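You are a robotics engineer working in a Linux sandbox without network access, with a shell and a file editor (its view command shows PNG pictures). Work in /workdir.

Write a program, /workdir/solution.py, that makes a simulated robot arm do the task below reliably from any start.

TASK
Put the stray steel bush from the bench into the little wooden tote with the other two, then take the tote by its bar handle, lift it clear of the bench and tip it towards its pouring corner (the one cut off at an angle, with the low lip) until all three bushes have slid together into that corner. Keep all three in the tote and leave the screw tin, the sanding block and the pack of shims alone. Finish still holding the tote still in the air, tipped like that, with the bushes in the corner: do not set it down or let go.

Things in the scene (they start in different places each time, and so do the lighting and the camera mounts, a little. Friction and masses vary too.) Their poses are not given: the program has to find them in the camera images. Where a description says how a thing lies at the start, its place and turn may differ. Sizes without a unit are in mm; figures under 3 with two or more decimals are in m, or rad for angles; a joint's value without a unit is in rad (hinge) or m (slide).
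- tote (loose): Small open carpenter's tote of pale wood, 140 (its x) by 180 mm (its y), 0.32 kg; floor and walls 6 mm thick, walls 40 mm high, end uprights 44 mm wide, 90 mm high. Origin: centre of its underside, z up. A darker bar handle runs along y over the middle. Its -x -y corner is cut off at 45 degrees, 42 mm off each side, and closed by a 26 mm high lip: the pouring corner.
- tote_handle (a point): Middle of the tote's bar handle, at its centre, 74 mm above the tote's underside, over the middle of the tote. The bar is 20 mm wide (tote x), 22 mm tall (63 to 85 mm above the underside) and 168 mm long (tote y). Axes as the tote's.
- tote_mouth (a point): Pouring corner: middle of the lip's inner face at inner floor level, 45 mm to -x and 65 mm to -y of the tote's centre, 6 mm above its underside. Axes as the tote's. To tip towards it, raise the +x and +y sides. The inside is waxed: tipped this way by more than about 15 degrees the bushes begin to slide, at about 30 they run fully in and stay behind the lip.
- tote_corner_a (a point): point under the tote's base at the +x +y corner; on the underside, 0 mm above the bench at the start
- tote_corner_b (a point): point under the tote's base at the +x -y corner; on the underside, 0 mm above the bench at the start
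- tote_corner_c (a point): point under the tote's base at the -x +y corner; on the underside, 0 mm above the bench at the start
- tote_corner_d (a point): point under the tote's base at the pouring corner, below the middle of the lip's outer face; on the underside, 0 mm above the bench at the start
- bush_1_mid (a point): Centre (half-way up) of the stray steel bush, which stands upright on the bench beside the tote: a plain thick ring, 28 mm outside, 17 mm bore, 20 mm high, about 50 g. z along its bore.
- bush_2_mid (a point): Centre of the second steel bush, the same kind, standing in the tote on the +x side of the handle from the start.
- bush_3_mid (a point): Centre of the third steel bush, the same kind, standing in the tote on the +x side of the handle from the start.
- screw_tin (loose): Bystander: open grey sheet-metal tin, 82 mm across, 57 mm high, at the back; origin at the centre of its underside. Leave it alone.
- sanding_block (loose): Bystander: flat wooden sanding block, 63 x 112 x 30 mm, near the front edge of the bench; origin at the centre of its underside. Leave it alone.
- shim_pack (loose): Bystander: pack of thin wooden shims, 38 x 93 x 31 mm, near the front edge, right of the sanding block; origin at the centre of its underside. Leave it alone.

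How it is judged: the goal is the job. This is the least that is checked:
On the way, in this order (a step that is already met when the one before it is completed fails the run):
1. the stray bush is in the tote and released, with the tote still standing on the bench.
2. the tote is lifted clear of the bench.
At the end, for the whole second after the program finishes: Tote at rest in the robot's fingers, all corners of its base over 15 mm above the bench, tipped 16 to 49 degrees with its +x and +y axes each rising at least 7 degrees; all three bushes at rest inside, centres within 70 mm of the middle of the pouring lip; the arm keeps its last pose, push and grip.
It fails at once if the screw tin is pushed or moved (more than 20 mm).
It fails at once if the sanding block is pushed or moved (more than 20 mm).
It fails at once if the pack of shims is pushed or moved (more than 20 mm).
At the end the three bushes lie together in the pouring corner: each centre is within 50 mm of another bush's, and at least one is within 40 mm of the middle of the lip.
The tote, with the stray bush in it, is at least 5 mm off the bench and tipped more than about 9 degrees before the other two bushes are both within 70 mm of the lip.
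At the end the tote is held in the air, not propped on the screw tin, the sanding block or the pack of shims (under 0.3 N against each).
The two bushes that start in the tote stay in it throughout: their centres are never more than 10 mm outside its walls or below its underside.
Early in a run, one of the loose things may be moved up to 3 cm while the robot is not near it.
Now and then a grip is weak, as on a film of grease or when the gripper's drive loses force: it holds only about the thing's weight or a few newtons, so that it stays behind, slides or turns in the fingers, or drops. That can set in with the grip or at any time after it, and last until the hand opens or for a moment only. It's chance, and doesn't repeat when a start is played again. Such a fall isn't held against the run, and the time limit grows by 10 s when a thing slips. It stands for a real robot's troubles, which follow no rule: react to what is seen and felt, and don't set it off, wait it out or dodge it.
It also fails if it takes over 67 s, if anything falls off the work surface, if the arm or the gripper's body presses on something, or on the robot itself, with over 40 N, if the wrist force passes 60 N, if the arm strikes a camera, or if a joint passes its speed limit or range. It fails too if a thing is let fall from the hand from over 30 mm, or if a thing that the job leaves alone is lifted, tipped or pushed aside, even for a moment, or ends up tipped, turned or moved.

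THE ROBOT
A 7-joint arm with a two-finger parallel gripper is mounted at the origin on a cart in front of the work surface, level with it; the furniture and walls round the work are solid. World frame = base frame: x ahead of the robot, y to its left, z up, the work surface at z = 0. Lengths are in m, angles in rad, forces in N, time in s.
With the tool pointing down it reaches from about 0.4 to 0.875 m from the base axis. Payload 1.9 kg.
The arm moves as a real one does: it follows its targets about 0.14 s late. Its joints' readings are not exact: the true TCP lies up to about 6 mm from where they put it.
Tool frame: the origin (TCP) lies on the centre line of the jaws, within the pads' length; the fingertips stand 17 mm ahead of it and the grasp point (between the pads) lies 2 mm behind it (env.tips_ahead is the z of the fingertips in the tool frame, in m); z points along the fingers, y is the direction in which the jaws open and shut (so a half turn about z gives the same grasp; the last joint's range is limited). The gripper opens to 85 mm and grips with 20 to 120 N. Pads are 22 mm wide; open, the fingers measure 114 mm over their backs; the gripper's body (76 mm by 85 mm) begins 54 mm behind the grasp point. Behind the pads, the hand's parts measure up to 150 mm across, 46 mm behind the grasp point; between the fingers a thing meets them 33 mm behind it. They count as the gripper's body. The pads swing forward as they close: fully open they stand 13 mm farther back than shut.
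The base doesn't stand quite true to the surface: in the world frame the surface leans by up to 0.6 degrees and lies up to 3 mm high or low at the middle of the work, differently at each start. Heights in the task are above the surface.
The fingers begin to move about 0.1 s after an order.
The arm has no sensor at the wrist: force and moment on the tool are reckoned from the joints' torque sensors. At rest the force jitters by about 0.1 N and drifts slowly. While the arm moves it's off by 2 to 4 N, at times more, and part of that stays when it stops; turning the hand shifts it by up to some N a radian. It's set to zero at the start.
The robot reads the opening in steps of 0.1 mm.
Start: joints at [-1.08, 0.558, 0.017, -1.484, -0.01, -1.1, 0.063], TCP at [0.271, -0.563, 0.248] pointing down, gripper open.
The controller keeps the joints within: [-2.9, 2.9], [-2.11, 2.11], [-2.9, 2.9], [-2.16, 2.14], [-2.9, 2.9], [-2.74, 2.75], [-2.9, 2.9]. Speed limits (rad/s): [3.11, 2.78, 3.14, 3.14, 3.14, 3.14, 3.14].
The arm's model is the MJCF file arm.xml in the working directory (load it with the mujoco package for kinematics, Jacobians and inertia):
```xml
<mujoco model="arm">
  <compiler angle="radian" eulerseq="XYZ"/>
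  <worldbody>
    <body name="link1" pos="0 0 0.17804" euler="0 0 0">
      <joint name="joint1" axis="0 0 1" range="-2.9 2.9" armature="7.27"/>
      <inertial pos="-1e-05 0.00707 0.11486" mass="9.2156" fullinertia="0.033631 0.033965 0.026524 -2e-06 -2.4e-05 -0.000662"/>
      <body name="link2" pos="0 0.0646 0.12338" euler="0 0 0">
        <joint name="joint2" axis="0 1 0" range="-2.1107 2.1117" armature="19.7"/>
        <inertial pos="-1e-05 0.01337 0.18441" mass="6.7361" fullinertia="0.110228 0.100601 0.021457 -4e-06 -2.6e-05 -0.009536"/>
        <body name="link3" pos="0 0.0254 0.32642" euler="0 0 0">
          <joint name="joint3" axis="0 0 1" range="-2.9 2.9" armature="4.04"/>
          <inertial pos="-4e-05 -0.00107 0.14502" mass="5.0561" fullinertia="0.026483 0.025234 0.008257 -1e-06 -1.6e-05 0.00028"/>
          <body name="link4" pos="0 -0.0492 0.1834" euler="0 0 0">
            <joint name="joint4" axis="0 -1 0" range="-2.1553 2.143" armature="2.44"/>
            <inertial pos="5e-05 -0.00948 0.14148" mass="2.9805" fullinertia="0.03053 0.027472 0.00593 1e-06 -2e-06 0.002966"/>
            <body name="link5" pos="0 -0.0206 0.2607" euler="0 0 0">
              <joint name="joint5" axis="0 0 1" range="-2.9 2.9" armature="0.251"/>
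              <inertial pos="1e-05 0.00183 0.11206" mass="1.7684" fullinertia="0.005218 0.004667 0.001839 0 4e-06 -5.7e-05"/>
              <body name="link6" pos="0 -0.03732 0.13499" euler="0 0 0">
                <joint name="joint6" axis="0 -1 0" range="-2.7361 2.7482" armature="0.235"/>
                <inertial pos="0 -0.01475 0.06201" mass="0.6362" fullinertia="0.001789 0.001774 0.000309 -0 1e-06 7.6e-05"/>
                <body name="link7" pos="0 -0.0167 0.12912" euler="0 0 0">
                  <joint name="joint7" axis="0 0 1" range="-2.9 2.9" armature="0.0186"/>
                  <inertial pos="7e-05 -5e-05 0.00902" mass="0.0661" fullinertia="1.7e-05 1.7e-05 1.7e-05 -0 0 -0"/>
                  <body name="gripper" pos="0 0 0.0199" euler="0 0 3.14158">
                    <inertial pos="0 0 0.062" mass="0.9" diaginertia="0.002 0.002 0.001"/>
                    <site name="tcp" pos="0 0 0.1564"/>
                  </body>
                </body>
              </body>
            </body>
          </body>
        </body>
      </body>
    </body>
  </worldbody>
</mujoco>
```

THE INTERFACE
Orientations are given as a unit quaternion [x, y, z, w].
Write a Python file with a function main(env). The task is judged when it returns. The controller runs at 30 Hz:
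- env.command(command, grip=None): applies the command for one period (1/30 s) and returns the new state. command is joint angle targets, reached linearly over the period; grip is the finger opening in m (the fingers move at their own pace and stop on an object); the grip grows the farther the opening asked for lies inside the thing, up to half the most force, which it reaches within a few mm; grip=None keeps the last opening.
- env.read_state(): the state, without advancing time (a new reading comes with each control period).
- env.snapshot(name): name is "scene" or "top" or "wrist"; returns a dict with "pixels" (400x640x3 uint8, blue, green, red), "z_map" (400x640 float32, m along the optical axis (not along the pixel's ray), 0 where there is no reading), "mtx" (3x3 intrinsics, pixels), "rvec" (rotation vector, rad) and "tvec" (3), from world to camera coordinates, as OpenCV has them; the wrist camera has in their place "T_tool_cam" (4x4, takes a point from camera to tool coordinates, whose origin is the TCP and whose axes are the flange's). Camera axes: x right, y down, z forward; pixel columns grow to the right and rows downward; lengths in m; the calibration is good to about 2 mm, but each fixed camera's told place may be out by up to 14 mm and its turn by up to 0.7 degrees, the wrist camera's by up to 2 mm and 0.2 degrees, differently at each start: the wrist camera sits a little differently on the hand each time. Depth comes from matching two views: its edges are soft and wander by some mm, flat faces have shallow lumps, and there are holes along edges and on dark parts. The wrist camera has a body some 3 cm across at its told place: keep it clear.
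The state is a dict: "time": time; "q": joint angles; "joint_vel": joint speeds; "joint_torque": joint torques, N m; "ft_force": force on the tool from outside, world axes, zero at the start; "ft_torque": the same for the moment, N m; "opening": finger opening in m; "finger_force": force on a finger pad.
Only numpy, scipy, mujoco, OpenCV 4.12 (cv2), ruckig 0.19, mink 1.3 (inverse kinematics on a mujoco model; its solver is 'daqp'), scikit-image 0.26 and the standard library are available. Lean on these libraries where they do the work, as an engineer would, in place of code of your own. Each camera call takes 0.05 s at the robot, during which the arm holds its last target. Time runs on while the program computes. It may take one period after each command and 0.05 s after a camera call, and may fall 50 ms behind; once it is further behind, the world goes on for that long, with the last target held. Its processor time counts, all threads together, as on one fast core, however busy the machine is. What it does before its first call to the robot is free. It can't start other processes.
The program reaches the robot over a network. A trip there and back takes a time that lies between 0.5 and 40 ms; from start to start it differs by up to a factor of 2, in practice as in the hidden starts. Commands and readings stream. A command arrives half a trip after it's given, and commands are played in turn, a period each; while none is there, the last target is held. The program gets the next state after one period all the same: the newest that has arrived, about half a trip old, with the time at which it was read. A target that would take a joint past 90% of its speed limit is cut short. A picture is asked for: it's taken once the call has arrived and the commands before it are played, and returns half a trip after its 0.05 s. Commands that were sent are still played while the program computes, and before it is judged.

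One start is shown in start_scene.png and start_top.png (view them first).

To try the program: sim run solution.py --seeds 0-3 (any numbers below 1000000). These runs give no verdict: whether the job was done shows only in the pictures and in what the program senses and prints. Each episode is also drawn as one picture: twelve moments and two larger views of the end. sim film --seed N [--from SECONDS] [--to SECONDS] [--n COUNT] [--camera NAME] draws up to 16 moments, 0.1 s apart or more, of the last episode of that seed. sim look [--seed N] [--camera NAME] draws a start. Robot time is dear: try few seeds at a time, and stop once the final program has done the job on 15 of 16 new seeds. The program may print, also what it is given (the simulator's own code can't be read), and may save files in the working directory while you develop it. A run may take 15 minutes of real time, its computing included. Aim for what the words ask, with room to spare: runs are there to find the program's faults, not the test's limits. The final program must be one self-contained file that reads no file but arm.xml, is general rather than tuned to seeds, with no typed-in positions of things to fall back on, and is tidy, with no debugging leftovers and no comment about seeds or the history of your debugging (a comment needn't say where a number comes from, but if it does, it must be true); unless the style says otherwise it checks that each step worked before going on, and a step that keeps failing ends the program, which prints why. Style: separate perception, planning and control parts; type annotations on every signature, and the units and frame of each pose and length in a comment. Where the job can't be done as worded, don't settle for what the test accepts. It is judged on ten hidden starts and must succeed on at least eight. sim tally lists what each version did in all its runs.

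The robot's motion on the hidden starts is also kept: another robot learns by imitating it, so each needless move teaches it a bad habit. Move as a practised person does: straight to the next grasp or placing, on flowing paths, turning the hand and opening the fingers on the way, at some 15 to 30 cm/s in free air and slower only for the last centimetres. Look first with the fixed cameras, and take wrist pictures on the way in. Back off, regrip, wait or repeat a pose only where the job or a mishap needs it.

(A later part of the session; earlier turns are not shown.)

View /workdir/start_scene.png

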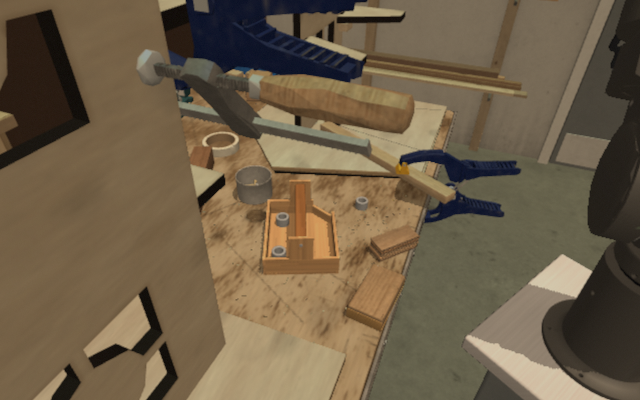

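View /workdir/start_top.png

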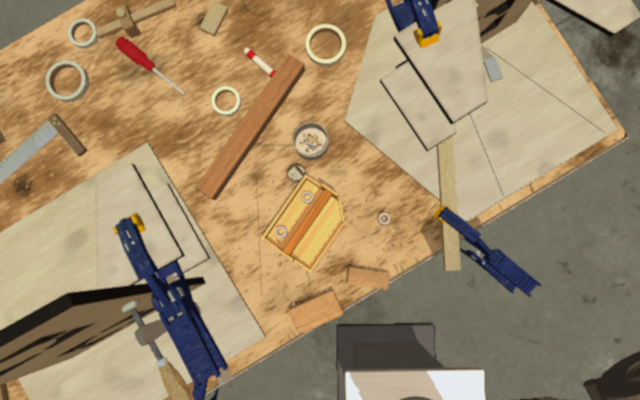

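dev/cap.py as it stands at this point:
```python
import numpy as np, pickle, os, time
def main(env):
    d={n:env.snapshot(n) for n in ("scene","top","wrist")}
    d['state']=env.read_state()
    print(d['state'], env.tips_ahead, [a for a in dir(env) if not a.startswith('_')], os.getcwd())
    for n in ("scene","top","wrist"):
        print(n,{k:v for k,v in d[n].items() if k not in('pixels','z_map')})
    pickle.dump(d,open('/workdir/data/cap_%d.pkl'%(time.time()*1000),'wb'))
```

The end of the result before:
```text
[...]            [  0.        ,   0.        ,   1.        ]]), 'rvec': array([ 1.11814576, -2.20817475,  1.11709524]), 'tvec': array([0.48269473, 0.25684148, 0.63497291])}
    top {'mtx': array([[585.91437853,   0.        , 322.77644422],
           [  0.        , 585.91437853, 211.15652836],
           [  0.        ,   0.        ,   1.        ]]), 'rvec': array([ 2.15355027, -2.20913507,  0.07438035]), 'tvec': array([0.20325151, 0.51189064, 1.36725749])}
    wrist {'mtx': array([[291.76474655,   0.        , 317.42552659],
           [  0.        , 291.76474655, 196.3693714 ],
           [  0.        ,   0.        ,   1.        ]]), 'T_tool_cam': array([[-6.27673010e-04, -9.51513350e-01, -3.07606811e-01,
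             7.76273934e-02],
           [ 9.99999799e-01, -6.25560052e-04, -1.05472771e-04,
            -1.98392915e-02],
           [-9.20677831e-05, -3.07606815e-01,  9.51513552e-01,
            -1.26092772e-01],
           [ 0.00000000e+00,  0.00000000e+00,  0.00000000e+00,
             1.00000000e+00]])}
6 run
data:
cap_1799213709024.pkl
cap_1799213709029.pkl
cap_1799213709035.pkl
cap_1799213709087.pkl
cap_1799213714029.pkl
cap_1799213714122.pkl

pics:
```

```bash
cd /workdir; cat > dev/u.py <<'E'
import numpy as np, cv2, pickle, glob
def cloud(s,T=None):
    K=s['mtx']; z=s['z_map']; v,u=np.mgrid[:400,:640]
    P=np.stack([(u-K[0,2])/K[0,0]*z,(v-K[1,2])/K[1,1]*z,z],-1)
    if T is None:
        R=cv2.Rodrigues(s['rvec'])[0]; return (P-s['tvec'])@R
    return P@T[:3,:3].T+T[:3,3]
def campos(s):
    R=cv2.Rodrigues(s['rvec'])[0]; return -R.T@s['tvec']
def cmap(h,lo,hi,valid=None):
    im=cv2.applyColorMap(np.clip((h-lo)/(hi-lo)*255,0,255).astype(np.uint8),cv2.COLORMAP_TURBO)
    if valid is not None: im[~valid]=0
    return im
E
cat > dev/v1.py <<'E'
from u import *
fs=sorted(glob.glob('/workdir/data/cap_*'))
rows=[];rows2=[]
for f in fs:
    d=pickle.load(open(f,'rb'))
    print(f,d['top']['rvec'],campos(d['top']),campos(d['scene']))
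    s=d['top'];P=cloud(s)
    c=lambda im:cv2.resize(im[110:350,210:450],None,fx=2,fy=2,interpolation=cv2.INTER_NEAREST)
    rows.append(np.vstack([c(s['pixels']),c(cmap(P[...,2],-.01,.1,s['z_map']>0))]))
    s=d['scene'];P=cloud(s)
    c=lambda im:cv2.resize(im[120:360,200:440],None,fx=2,fy=2,interpolation=cv2.INTER_NEAREST)
    rows2.append(np.vstack([c(s['pixels']),c(cmap(P[...,2],-.01,.1,s['z_map']>0))]))
cv2.imwrite('/tmp/a.png',np.hstack(rows[:3]));cv2.imwrite('/tmp/b.png',np.hstack(rows[3:]));cv2.imwrite('/tmp/c.png',np.hstack(rows2[:3]))
d=pickle.load(open(fs[0],'rb'))
s=d['top'];P=cloud(s);s2=d['scene'];P2=cloud(s2)
cv2.imwrite('/tmp/d.png',np.vstack([np.hstack([s['pixels'],cmap(P[...,2],-.05,.6,s['z_map']>0)]),np.hstack([d['wrist']['pixels'],cmap(P2[...,2],-.05,.6,s2['z_map']>0)])]))
E
cd dev; python v1.py
```

View /tmp/a.png

View /tmp/b.png

View /tmp/c.png

View /tmp/d.png

```text
/workdir/data/cap_1799213709024.pkl [ 2.18529936 -2.22719856  0.03636747] [0.44555424 0.20124726 1.37816288] [-0.00142605  0.59137345  0.58502031]
/workdir/data/cap_1799213709029.pkl [ 2.14710926 -2.21498255  0.05871874] [0.42494194 0.17932419 1.41469813] [-0.03414817  0.57240497  0.58784271]
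/workdir/data/cap_1799213709035.pkl [ 2.18355185 -2.19044272  0.06437411] [0.44450513 0.20041992 1.39128307] [-0.02578216  0.56704984  0.59095343]
/workdir/data/cap_1799213709087.pkl [ 2.17830439 -2.20514566  0.06135167] [0.42778196 0.18516314 1.40556157] [-0.02679144  0.58826953  0.58502305]
/workdir/data/cap_1799213714029.pkl [ 2.15355027 -2.20913507  0.07438035] [0.41516957 0.18421947 1.40229585] [-0.01505737  0.59802153  0.5867673 ]
/workdir/data/cap_1799213714122.pkl [ 2.15290118 -2.23612686  0.07514682] [0.44603497 0.19995857 1.37417922] [-0.01171572  0.59942896  0.61525767]
```

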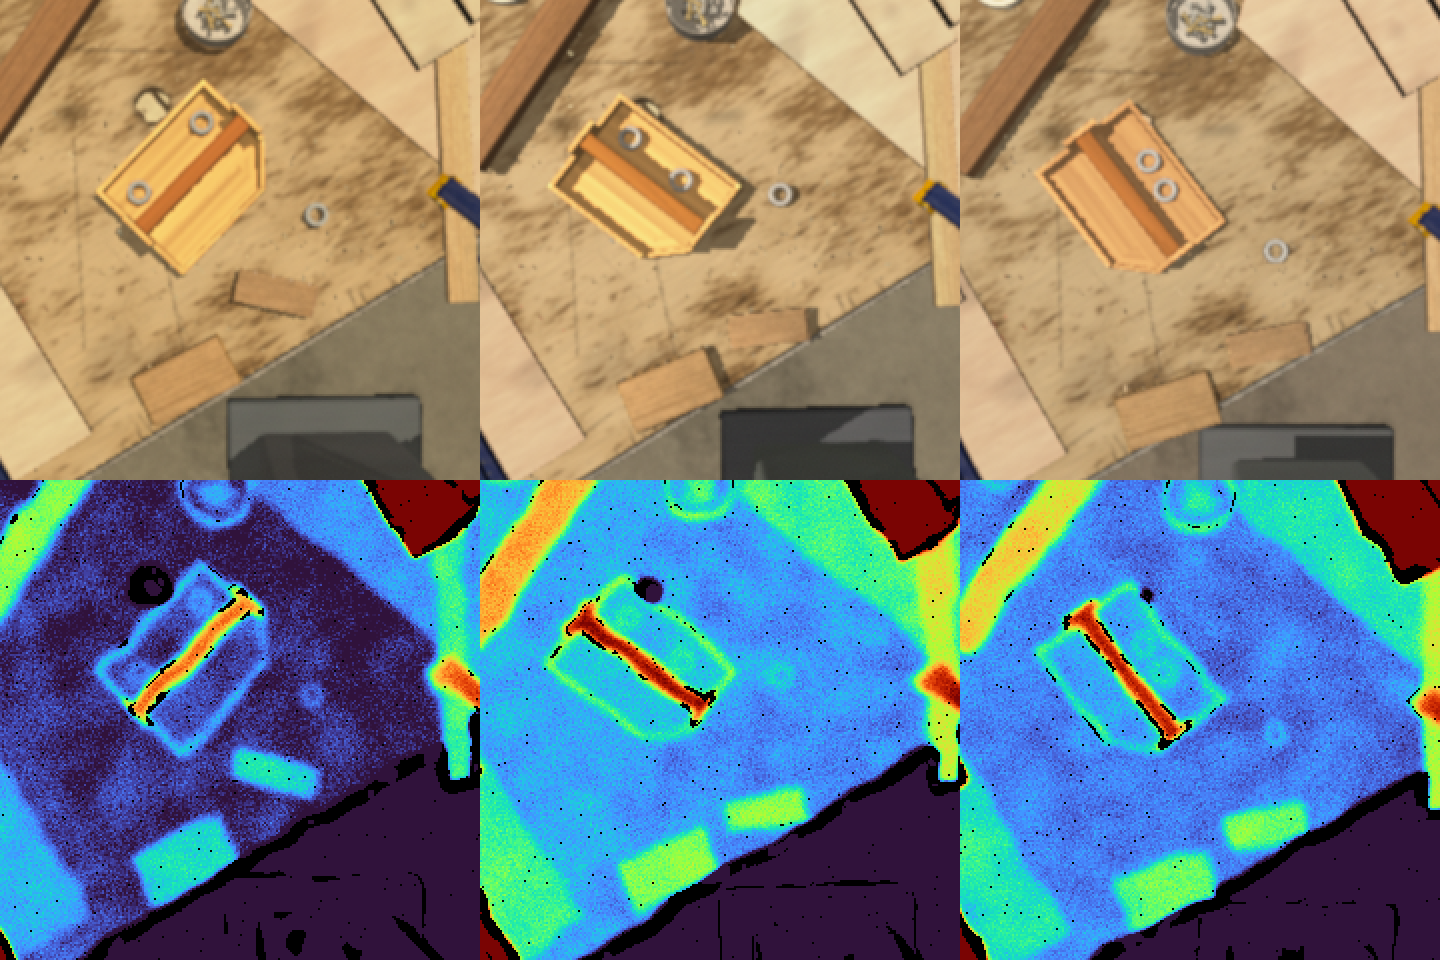

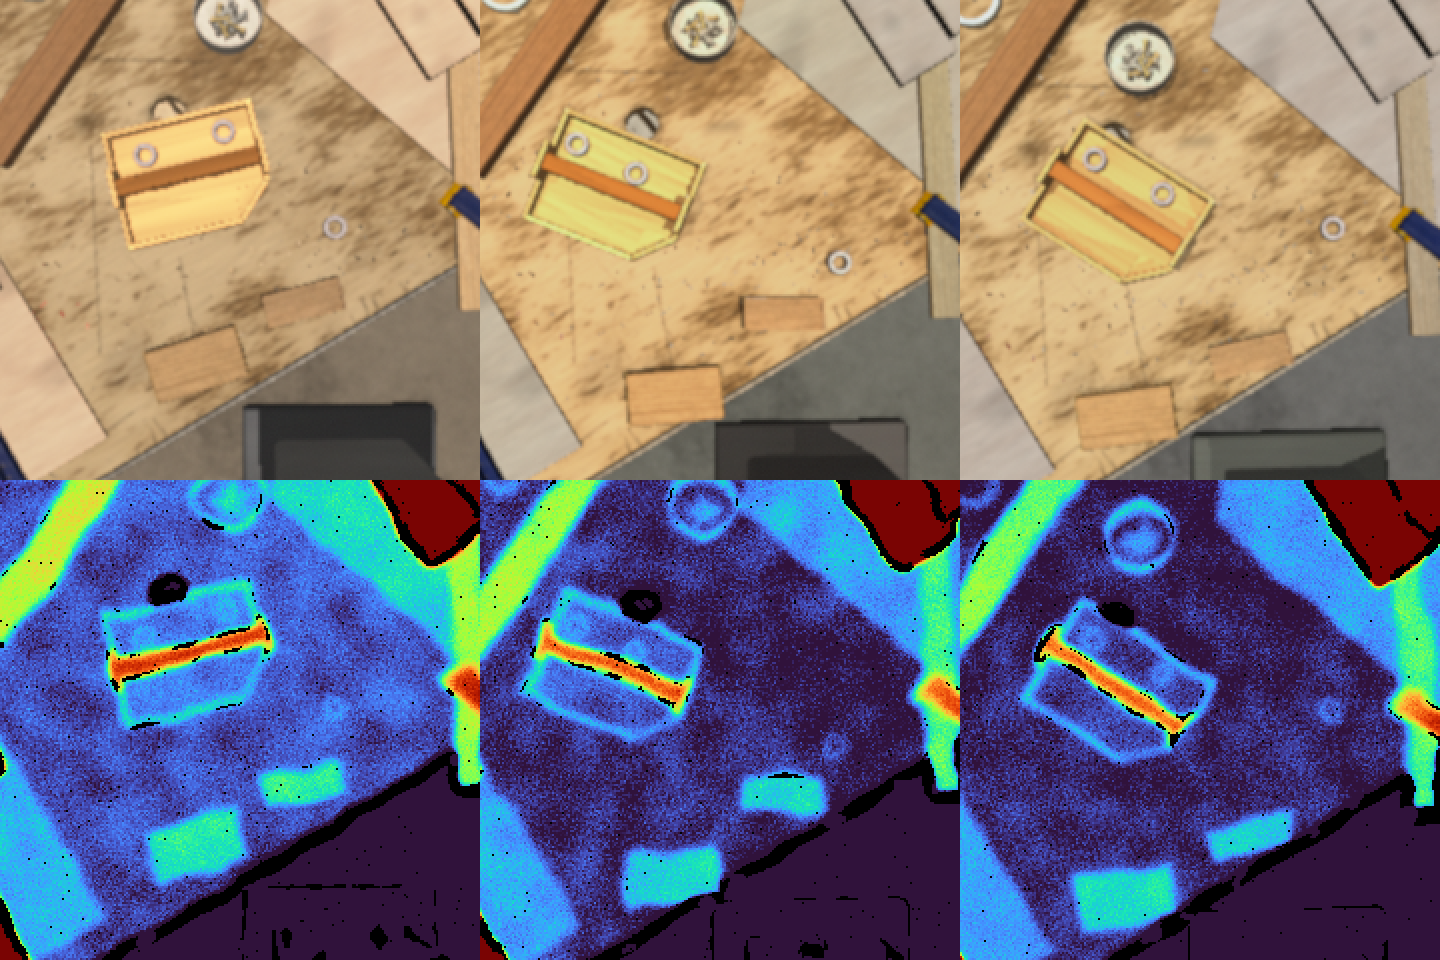

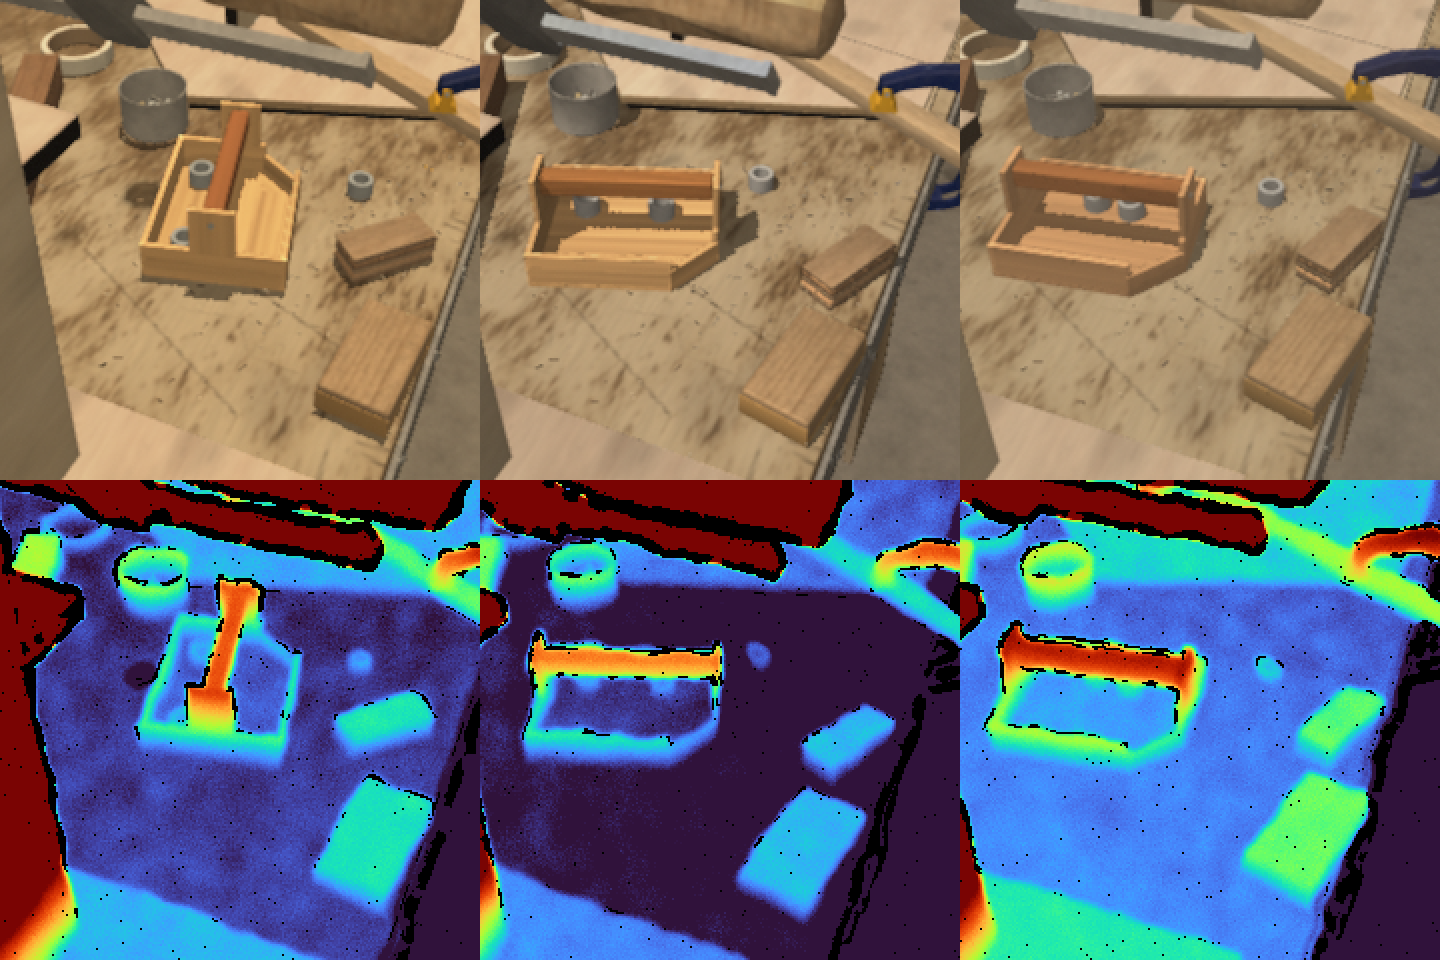

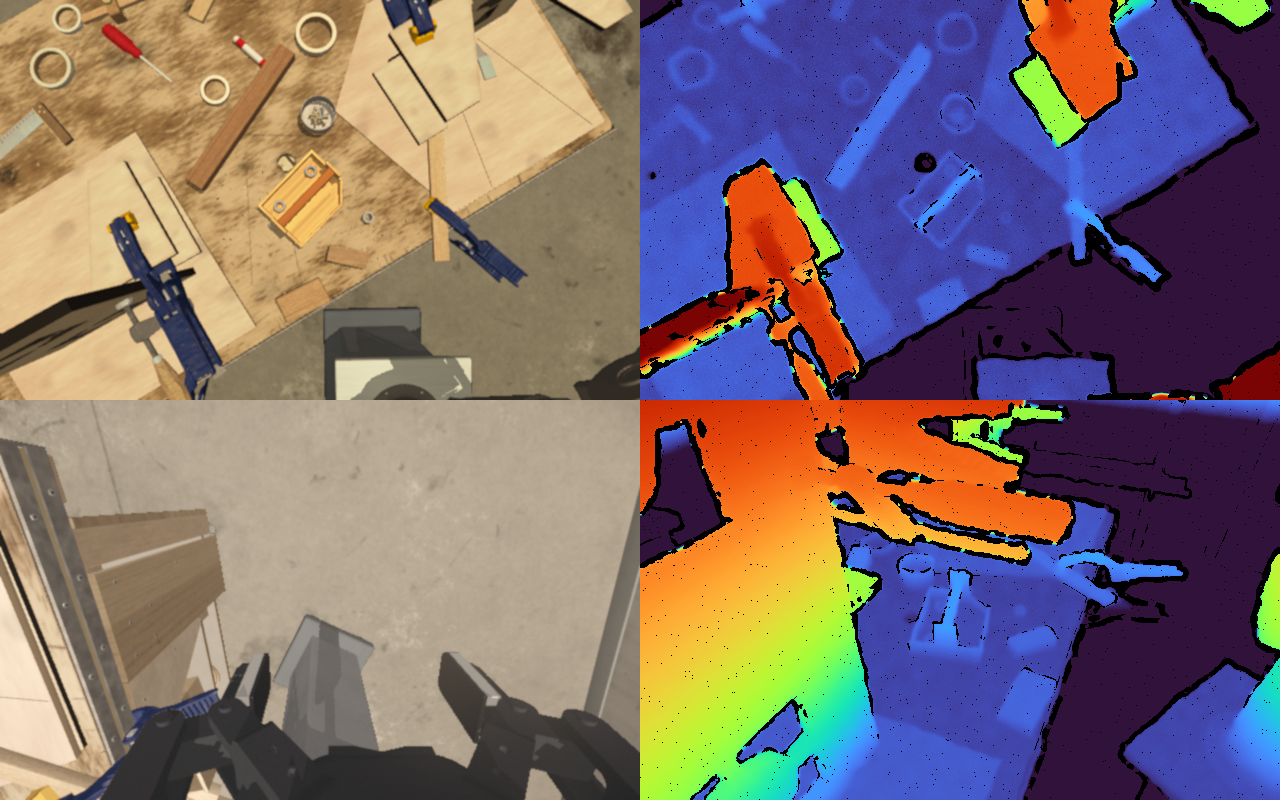

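```bash
cd /workdir/dev; cat > v2.py <<'E'
from u import *
fs=sorted(glob.glob('/workdir/data/cap_*'))
ims=[]
for f in fs[:2]:
    d=pickle.load(open(f,'rb'))
    res=0.002; x0,x1,y0,y1=-0.1,1.1,-0.7,0.9
    H=np.full((int((x1-x0)/res),int((y1-y0)/res)),-1.)
    for n in('top','scene'):
        P=cloud(d[n])[d[n]['z_map']>0]
        i=((x1-P[:,0])/res).astype(int);j=((y1-P[:,1])/res).astype(int)
        k=(i>=0)&(i<H.shape[0])&(j>=0)&(j<H.shape[1])
        np.maximum.at(H,(i[k],j[k]),P[k,2])
    H=cv2.dilate(H,np.ones((2,2)))
    im=cmap(H,-.05,.6,H>-.3)
    for x in np.arange(0,1.1,.1):
        cv2.line(im,(0,int((x1-x)/res)),(800,int((x1-x)/res)),(120,120,120),1);cv2.putText(im,'%.1f'%x,(0,int((x1-x)/res)),0,.4,(255,255,255))
    for y in np.arange(-.6,.9,.1):
        cv2.line(im,(int((y1-y)/res),0),(int((y1-y)/res),800),(120,120,120),1);cv2.putText(im,'%.1f'%y,(int((y1-y)/res),10),0,.4,(255,255,255))
    ims.append(im)
cv2.imwrite('/tmp/a.png',np.hstack(ims))
E
python v2.py; cd ..; sim look --seed 0 --camera x; sim look --seed 0; ls pics
```

View /tmp/a.png

```text
picture: /workdir/pics/look_2.png
look_2.png
refused: cameras: scene, top, wrist
```

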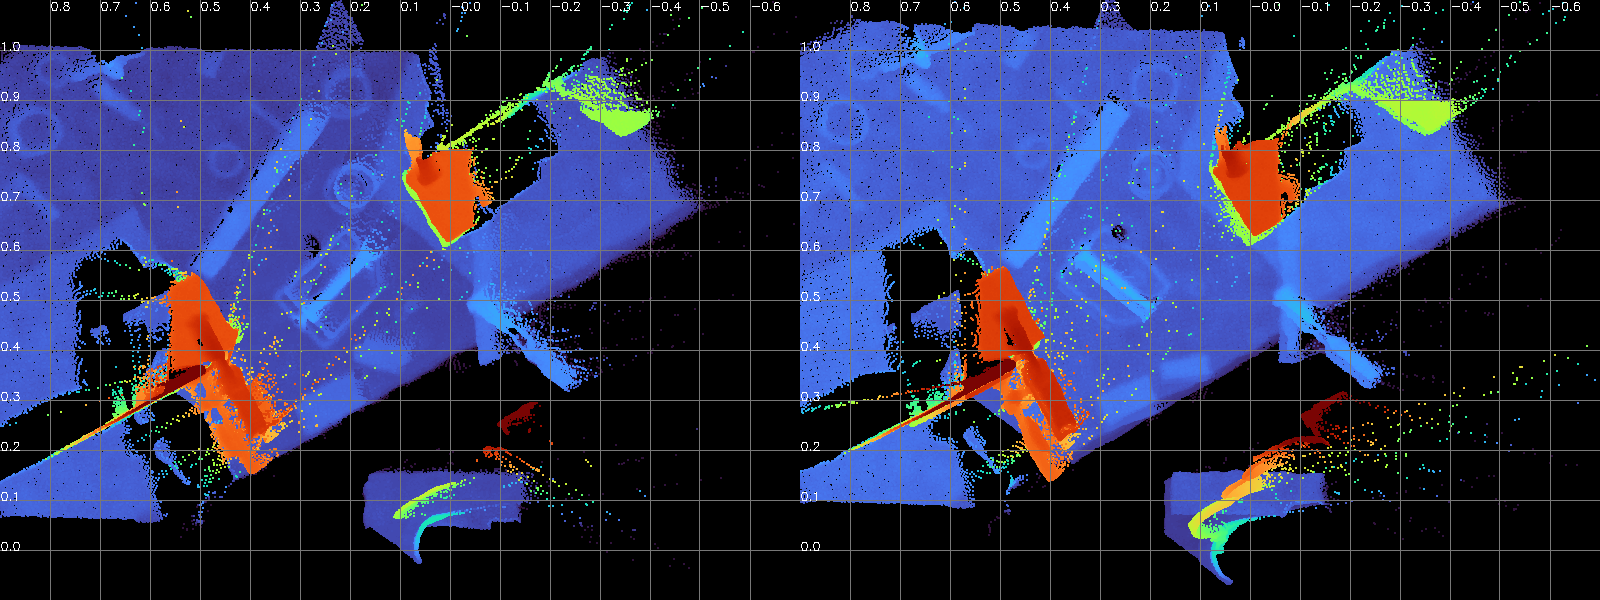

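```bash
cd /workdir; for s in $(seq 6 35); do p=$(sim look --seed $s --camera top | sed 's/picture: //'); cp $p data/look_$s.png; done; python - <<'E'
import cv2,numpy as np
ims=[cv2.imread(f'/workdir/data/look_{s}.png') for s in range(6,36)]
print(ims[0].shape)
t=[]
for s,im in zip(range(6,36),ims):
    im=cv2.resize(im,(640,400))[90:350,200:470].copy(); cv2.putText(im,str(s),(3,15),0,.6,(255,0,0),2); t.append(im)
cv2.imwrite('/tmp/a.png',np.vstack([np.hstack(t[i:i+6]) for i in range(0,30,6)]))
E
```

View /tmp/a.png

```text
(400, 640, 3)
```

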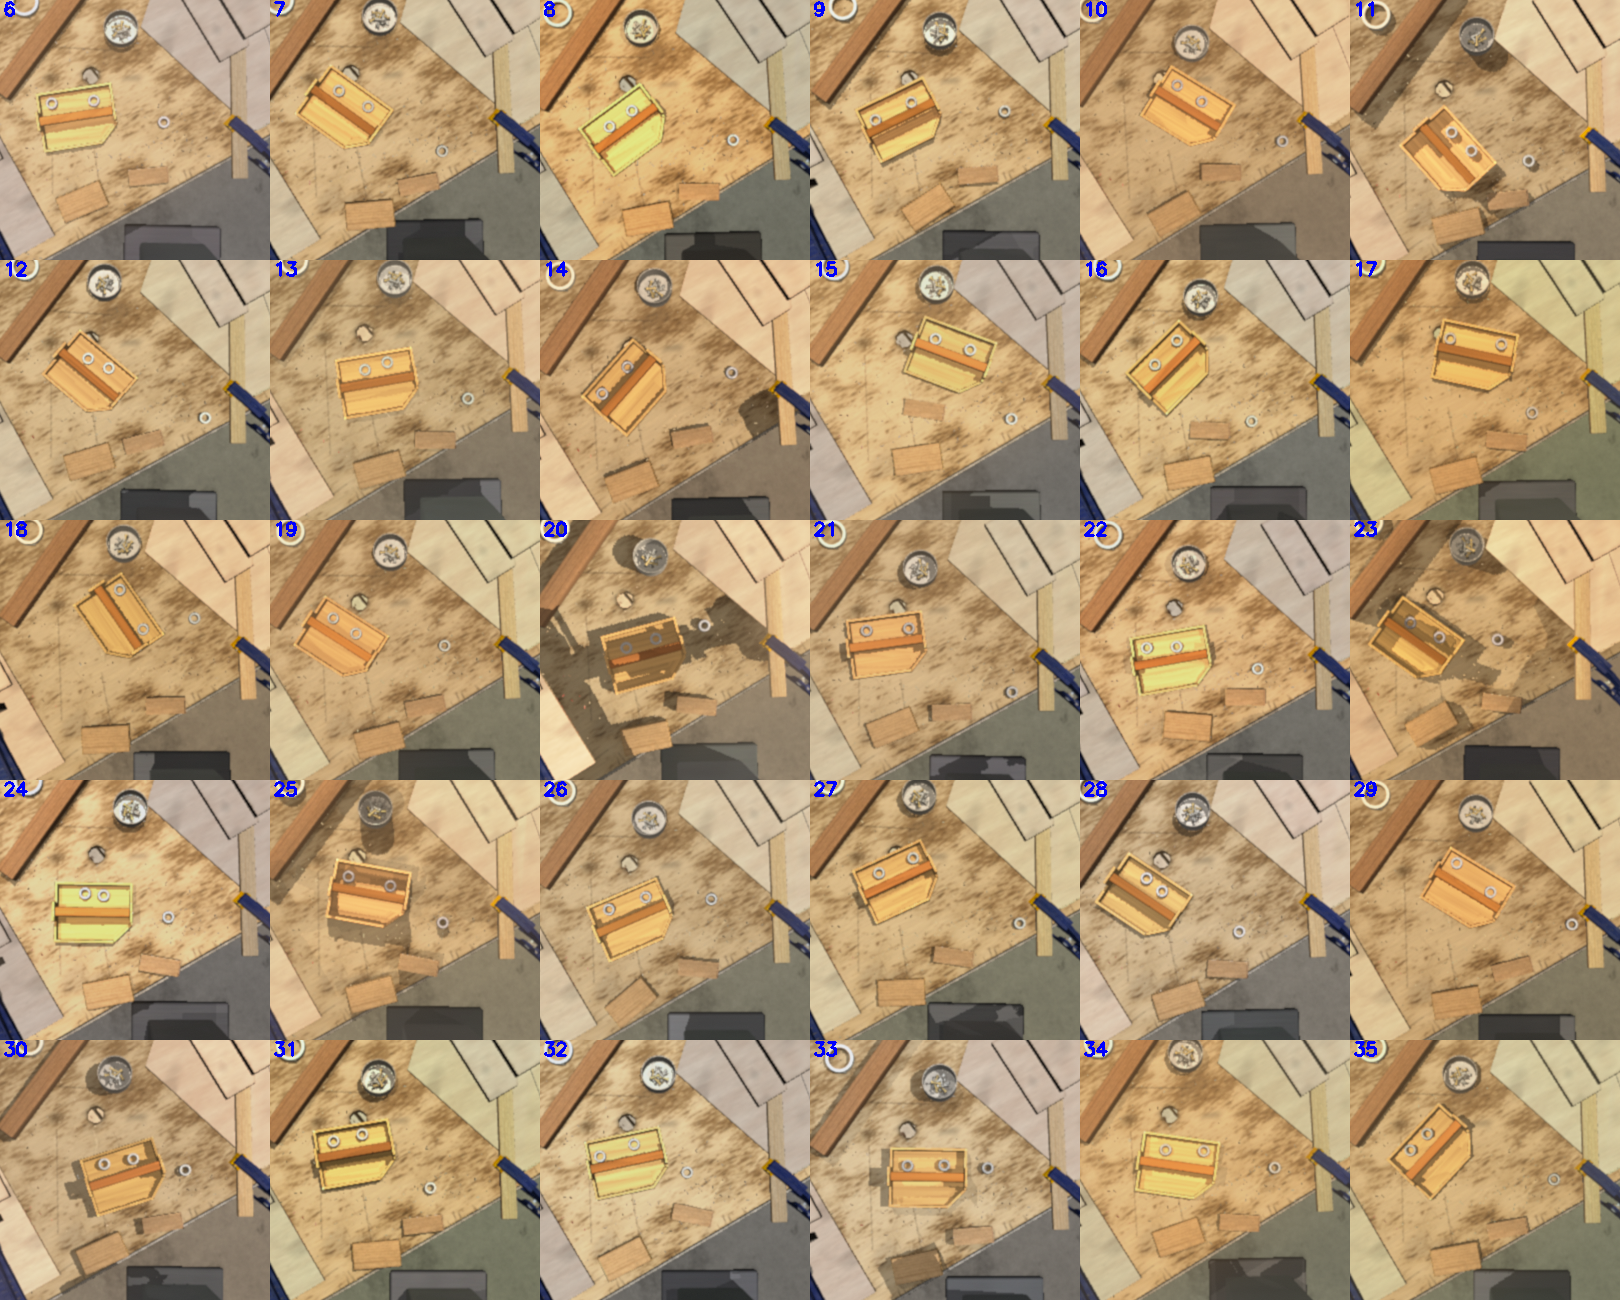

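```bash
cd /workdir; cat > dev/cap.py <<'E'
import numpy as np, pickle, os, time
def main(env):
    d={n:env.snapshot(n) for n in ("scene","top","wrist")}
    d['state']=env.read_state()
    f='/workdir/data/cap_%d.pkl'%(time.time()*1e6); print(f)
    pickle.dump(d,open(f,'wb'))
E
for s in 11 18 20 23 29 32; do sim run dev/cap.py --seeds $s | tail -2 ; done; sim film --seed 20 --n 2; cd dev; cat > v3.py <<'E'
from u import *
fs=sorted(glob.glob('/workdir/data/cap_*'),key=len)
t=[]
for f in fs:
    d=pickle.load(open(f,'rb'))
    p=d['top']['pixels'].astype(np.float32)+1
    sat=(p[...,2]-p[...,0])/(p[...,2]+p[...,0])
    t.append(cv2.resize(cmap(sat,-.05,.5)[90:350,200:470],None,fx=1.5,fy=1.5))
cv2.imwrite('/tmp/a.png',np.vstack([np.hstack(t[i:i+4]) for i in range(0,12,4)]))
s=d['wrist'];print(s['z_map'][s['z_map']>0].min())
cv2.imwrite('/tmp/b.png',np.hstack([s['pixels'],cmap(s['z_map'],0.05,.3,s['z_map']>0)]))
E
python v3.py; ls ../pics | tail -3
```

View /tmp/a.png

View /tmp/b.png

```text
    /workdir/data/cap_1799214050879499.pkl
1 run
    /workdir/data/cap_1799214054686671.pkl
1 run
    /workdir/data/cap_1799214058680954.pkl
1 run
    /workdir/data/cap_1799214062505983.pkl
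1 run
    /workdir/data/cap_1799214066049963.pkl
1 run
    /workdir/data/cap_1799214069807175.pkl
1 run
picture: /workdir/pics/part_0_20.png
0.059805572
look_8.png
look_9.png
part_0_20.png
```

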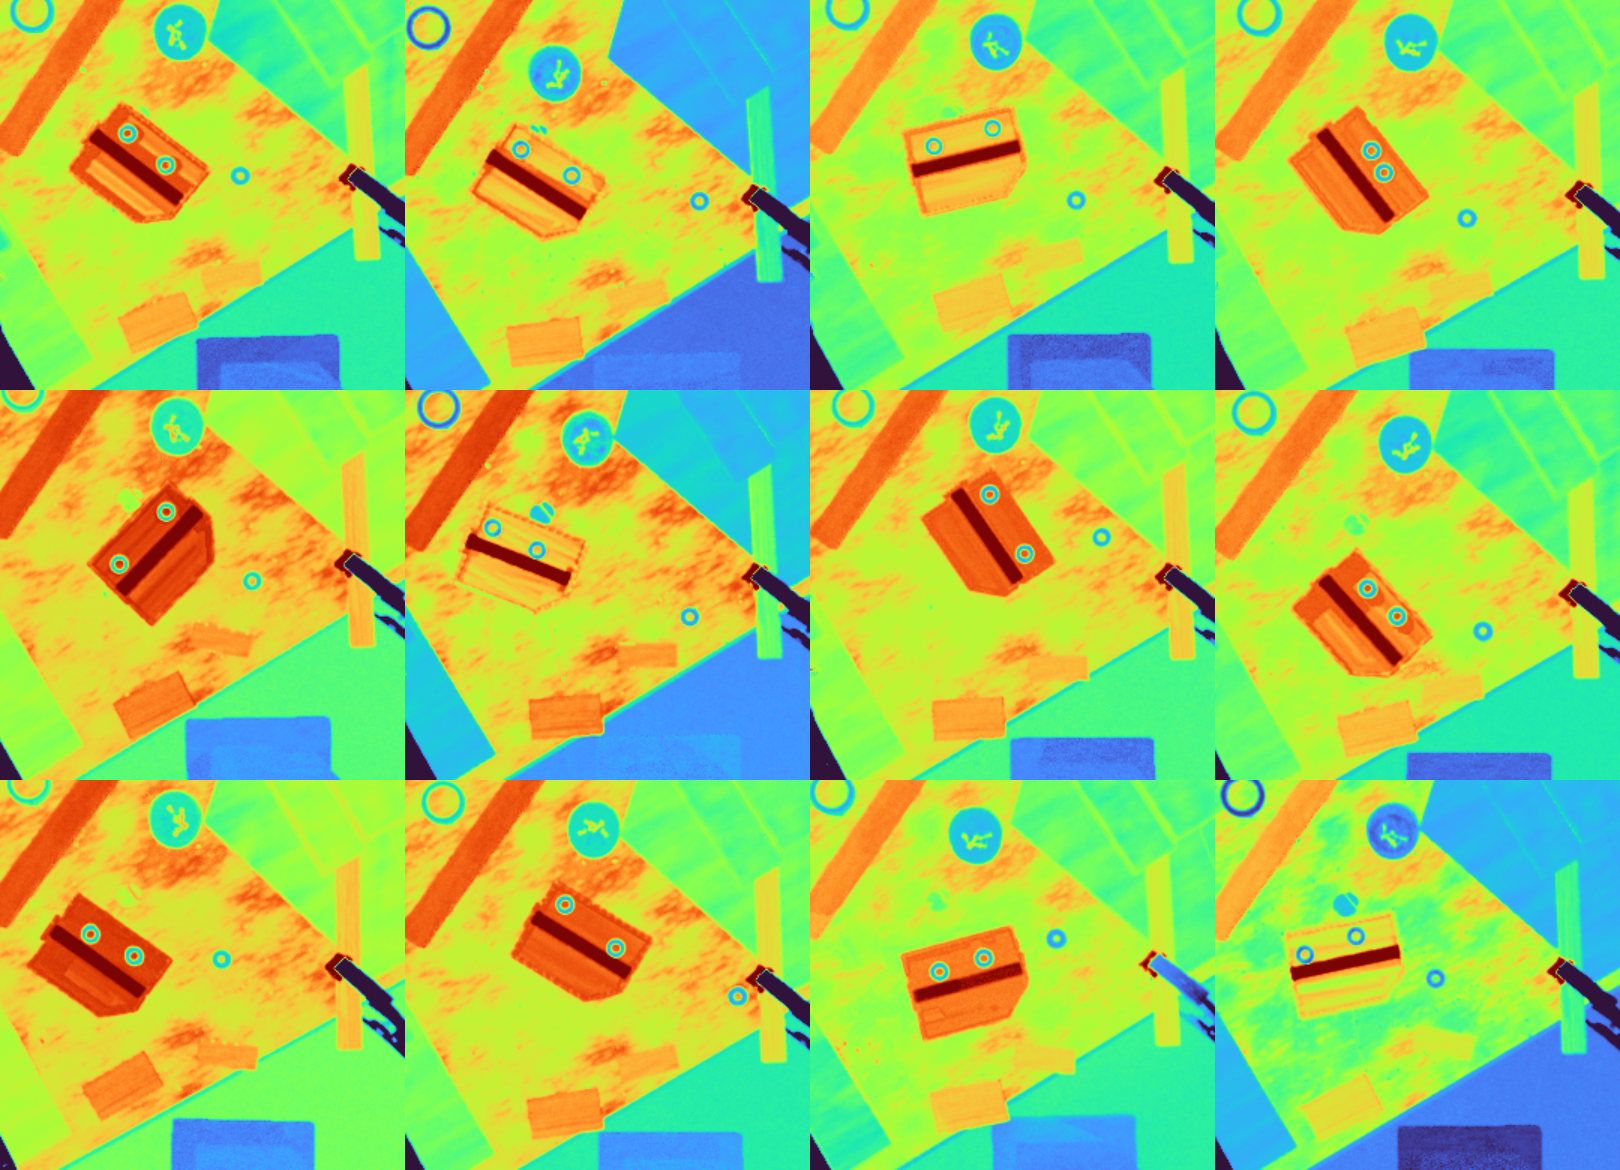

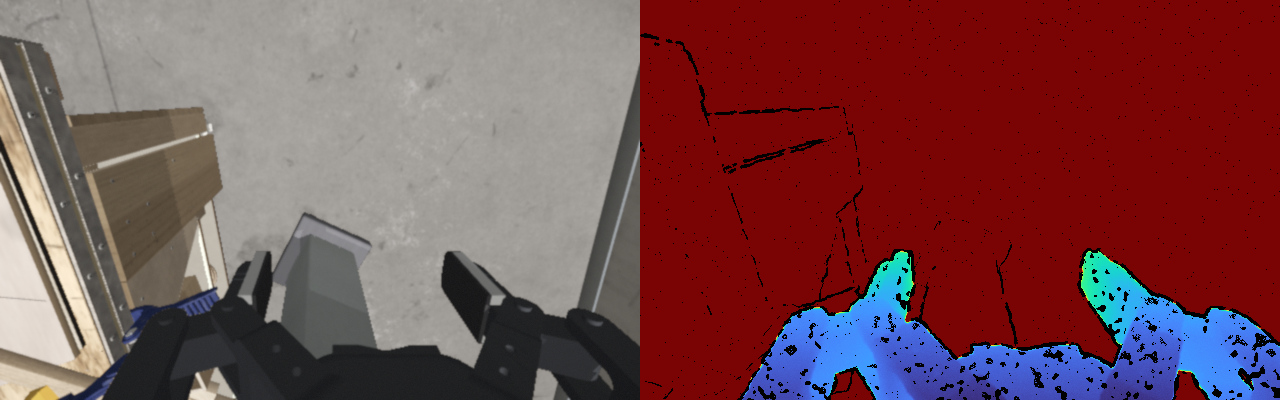

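View /workdir/pics/part_0_20.png

```bash
cd /workdir; python - <<'E'
import mujoco, numpy as np, mink, inspect, ruckig
m=mujoco.MjModel.from_xml_path('arm.xml');d=mujoco.MjData(m)
d.qpos[:]=[-1.08, 0.558, 0.017, -1.484, -0.01, -1.1, 0.063];mujoco.mj_kinematics(m,d)
print(d.site_xpos,d.site_xmat.reshape(3,3));print(d.xpos)
print(inspect.signature(mink.solve_ik),inspect.signature(mink.FrameTask.__init__),inspect.signature(mink.PostureTask.__init__),inspect.signature(mink.ConfigurationLimit.__init__))
E
```

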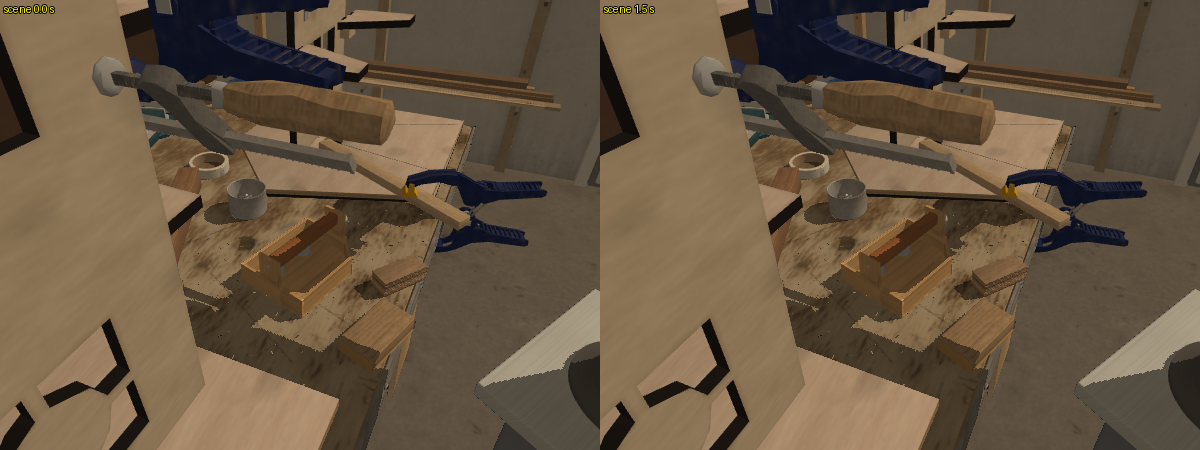

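```text
[[ 0.27041857 -0.56345248  0.2482583 ]] [[ 4.32054548e-01 -9.01847471e-01 -7.80827465e-05]
 [-9.01847416e-01 -4.32054549e-01  3.25027827e-04]
 [-3.26861530e-04 -7.00110278e-05 -9.99999944e-01]]
[[ 0.          0.          0.        ]
 [ 0.          0.          0.17804   ]
 [ 0.05697447  0.03044781  0.30142   ]
 [ 0.16083887 -0.1100148   0.57832724]
 [ 0.16355725 -0.21947222  0.73346551]
 [ 0.25889506 -0.43220279  0.61495282]
 [ 0.28501924 -0.55540273  0.55367979]
 [ 0.27043234 -0.56350978  0.42455829]
 [ 0.27043079 -0.56350331  0.40465829]]
(configuration: mink.configuration.Configuration, tasks: Sequence[mink.tasks.task.BaseTask], dt: float, solver: str, damping: float = 1e-12, safety_break: bool = False, limits: Optional[Sequence[mink.limits.limit.Limit]] = None, constraints: Optional[Sequence[mink.tasks.task.Task]] = None, **kwargs) -> numpy.ndarray (self, frame_name: 'str | int', frame_type: 'str', position_cost: 'npt.ArrayLike', orientation_cost: 'npt.ArrayLike', gain: 'float' = 1.0, lm_damping: 'float' = 0.0) (self, model: 'mujoco.MjModel', cost: 'npt.ArrayLike', gain: 'float' = 1.0, lm_damping: 'float' = 0.0) (self, model: mujoco._structs.MjModel, gain: float = 0.95, min_distance_from_limits: float = 0.0)
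```

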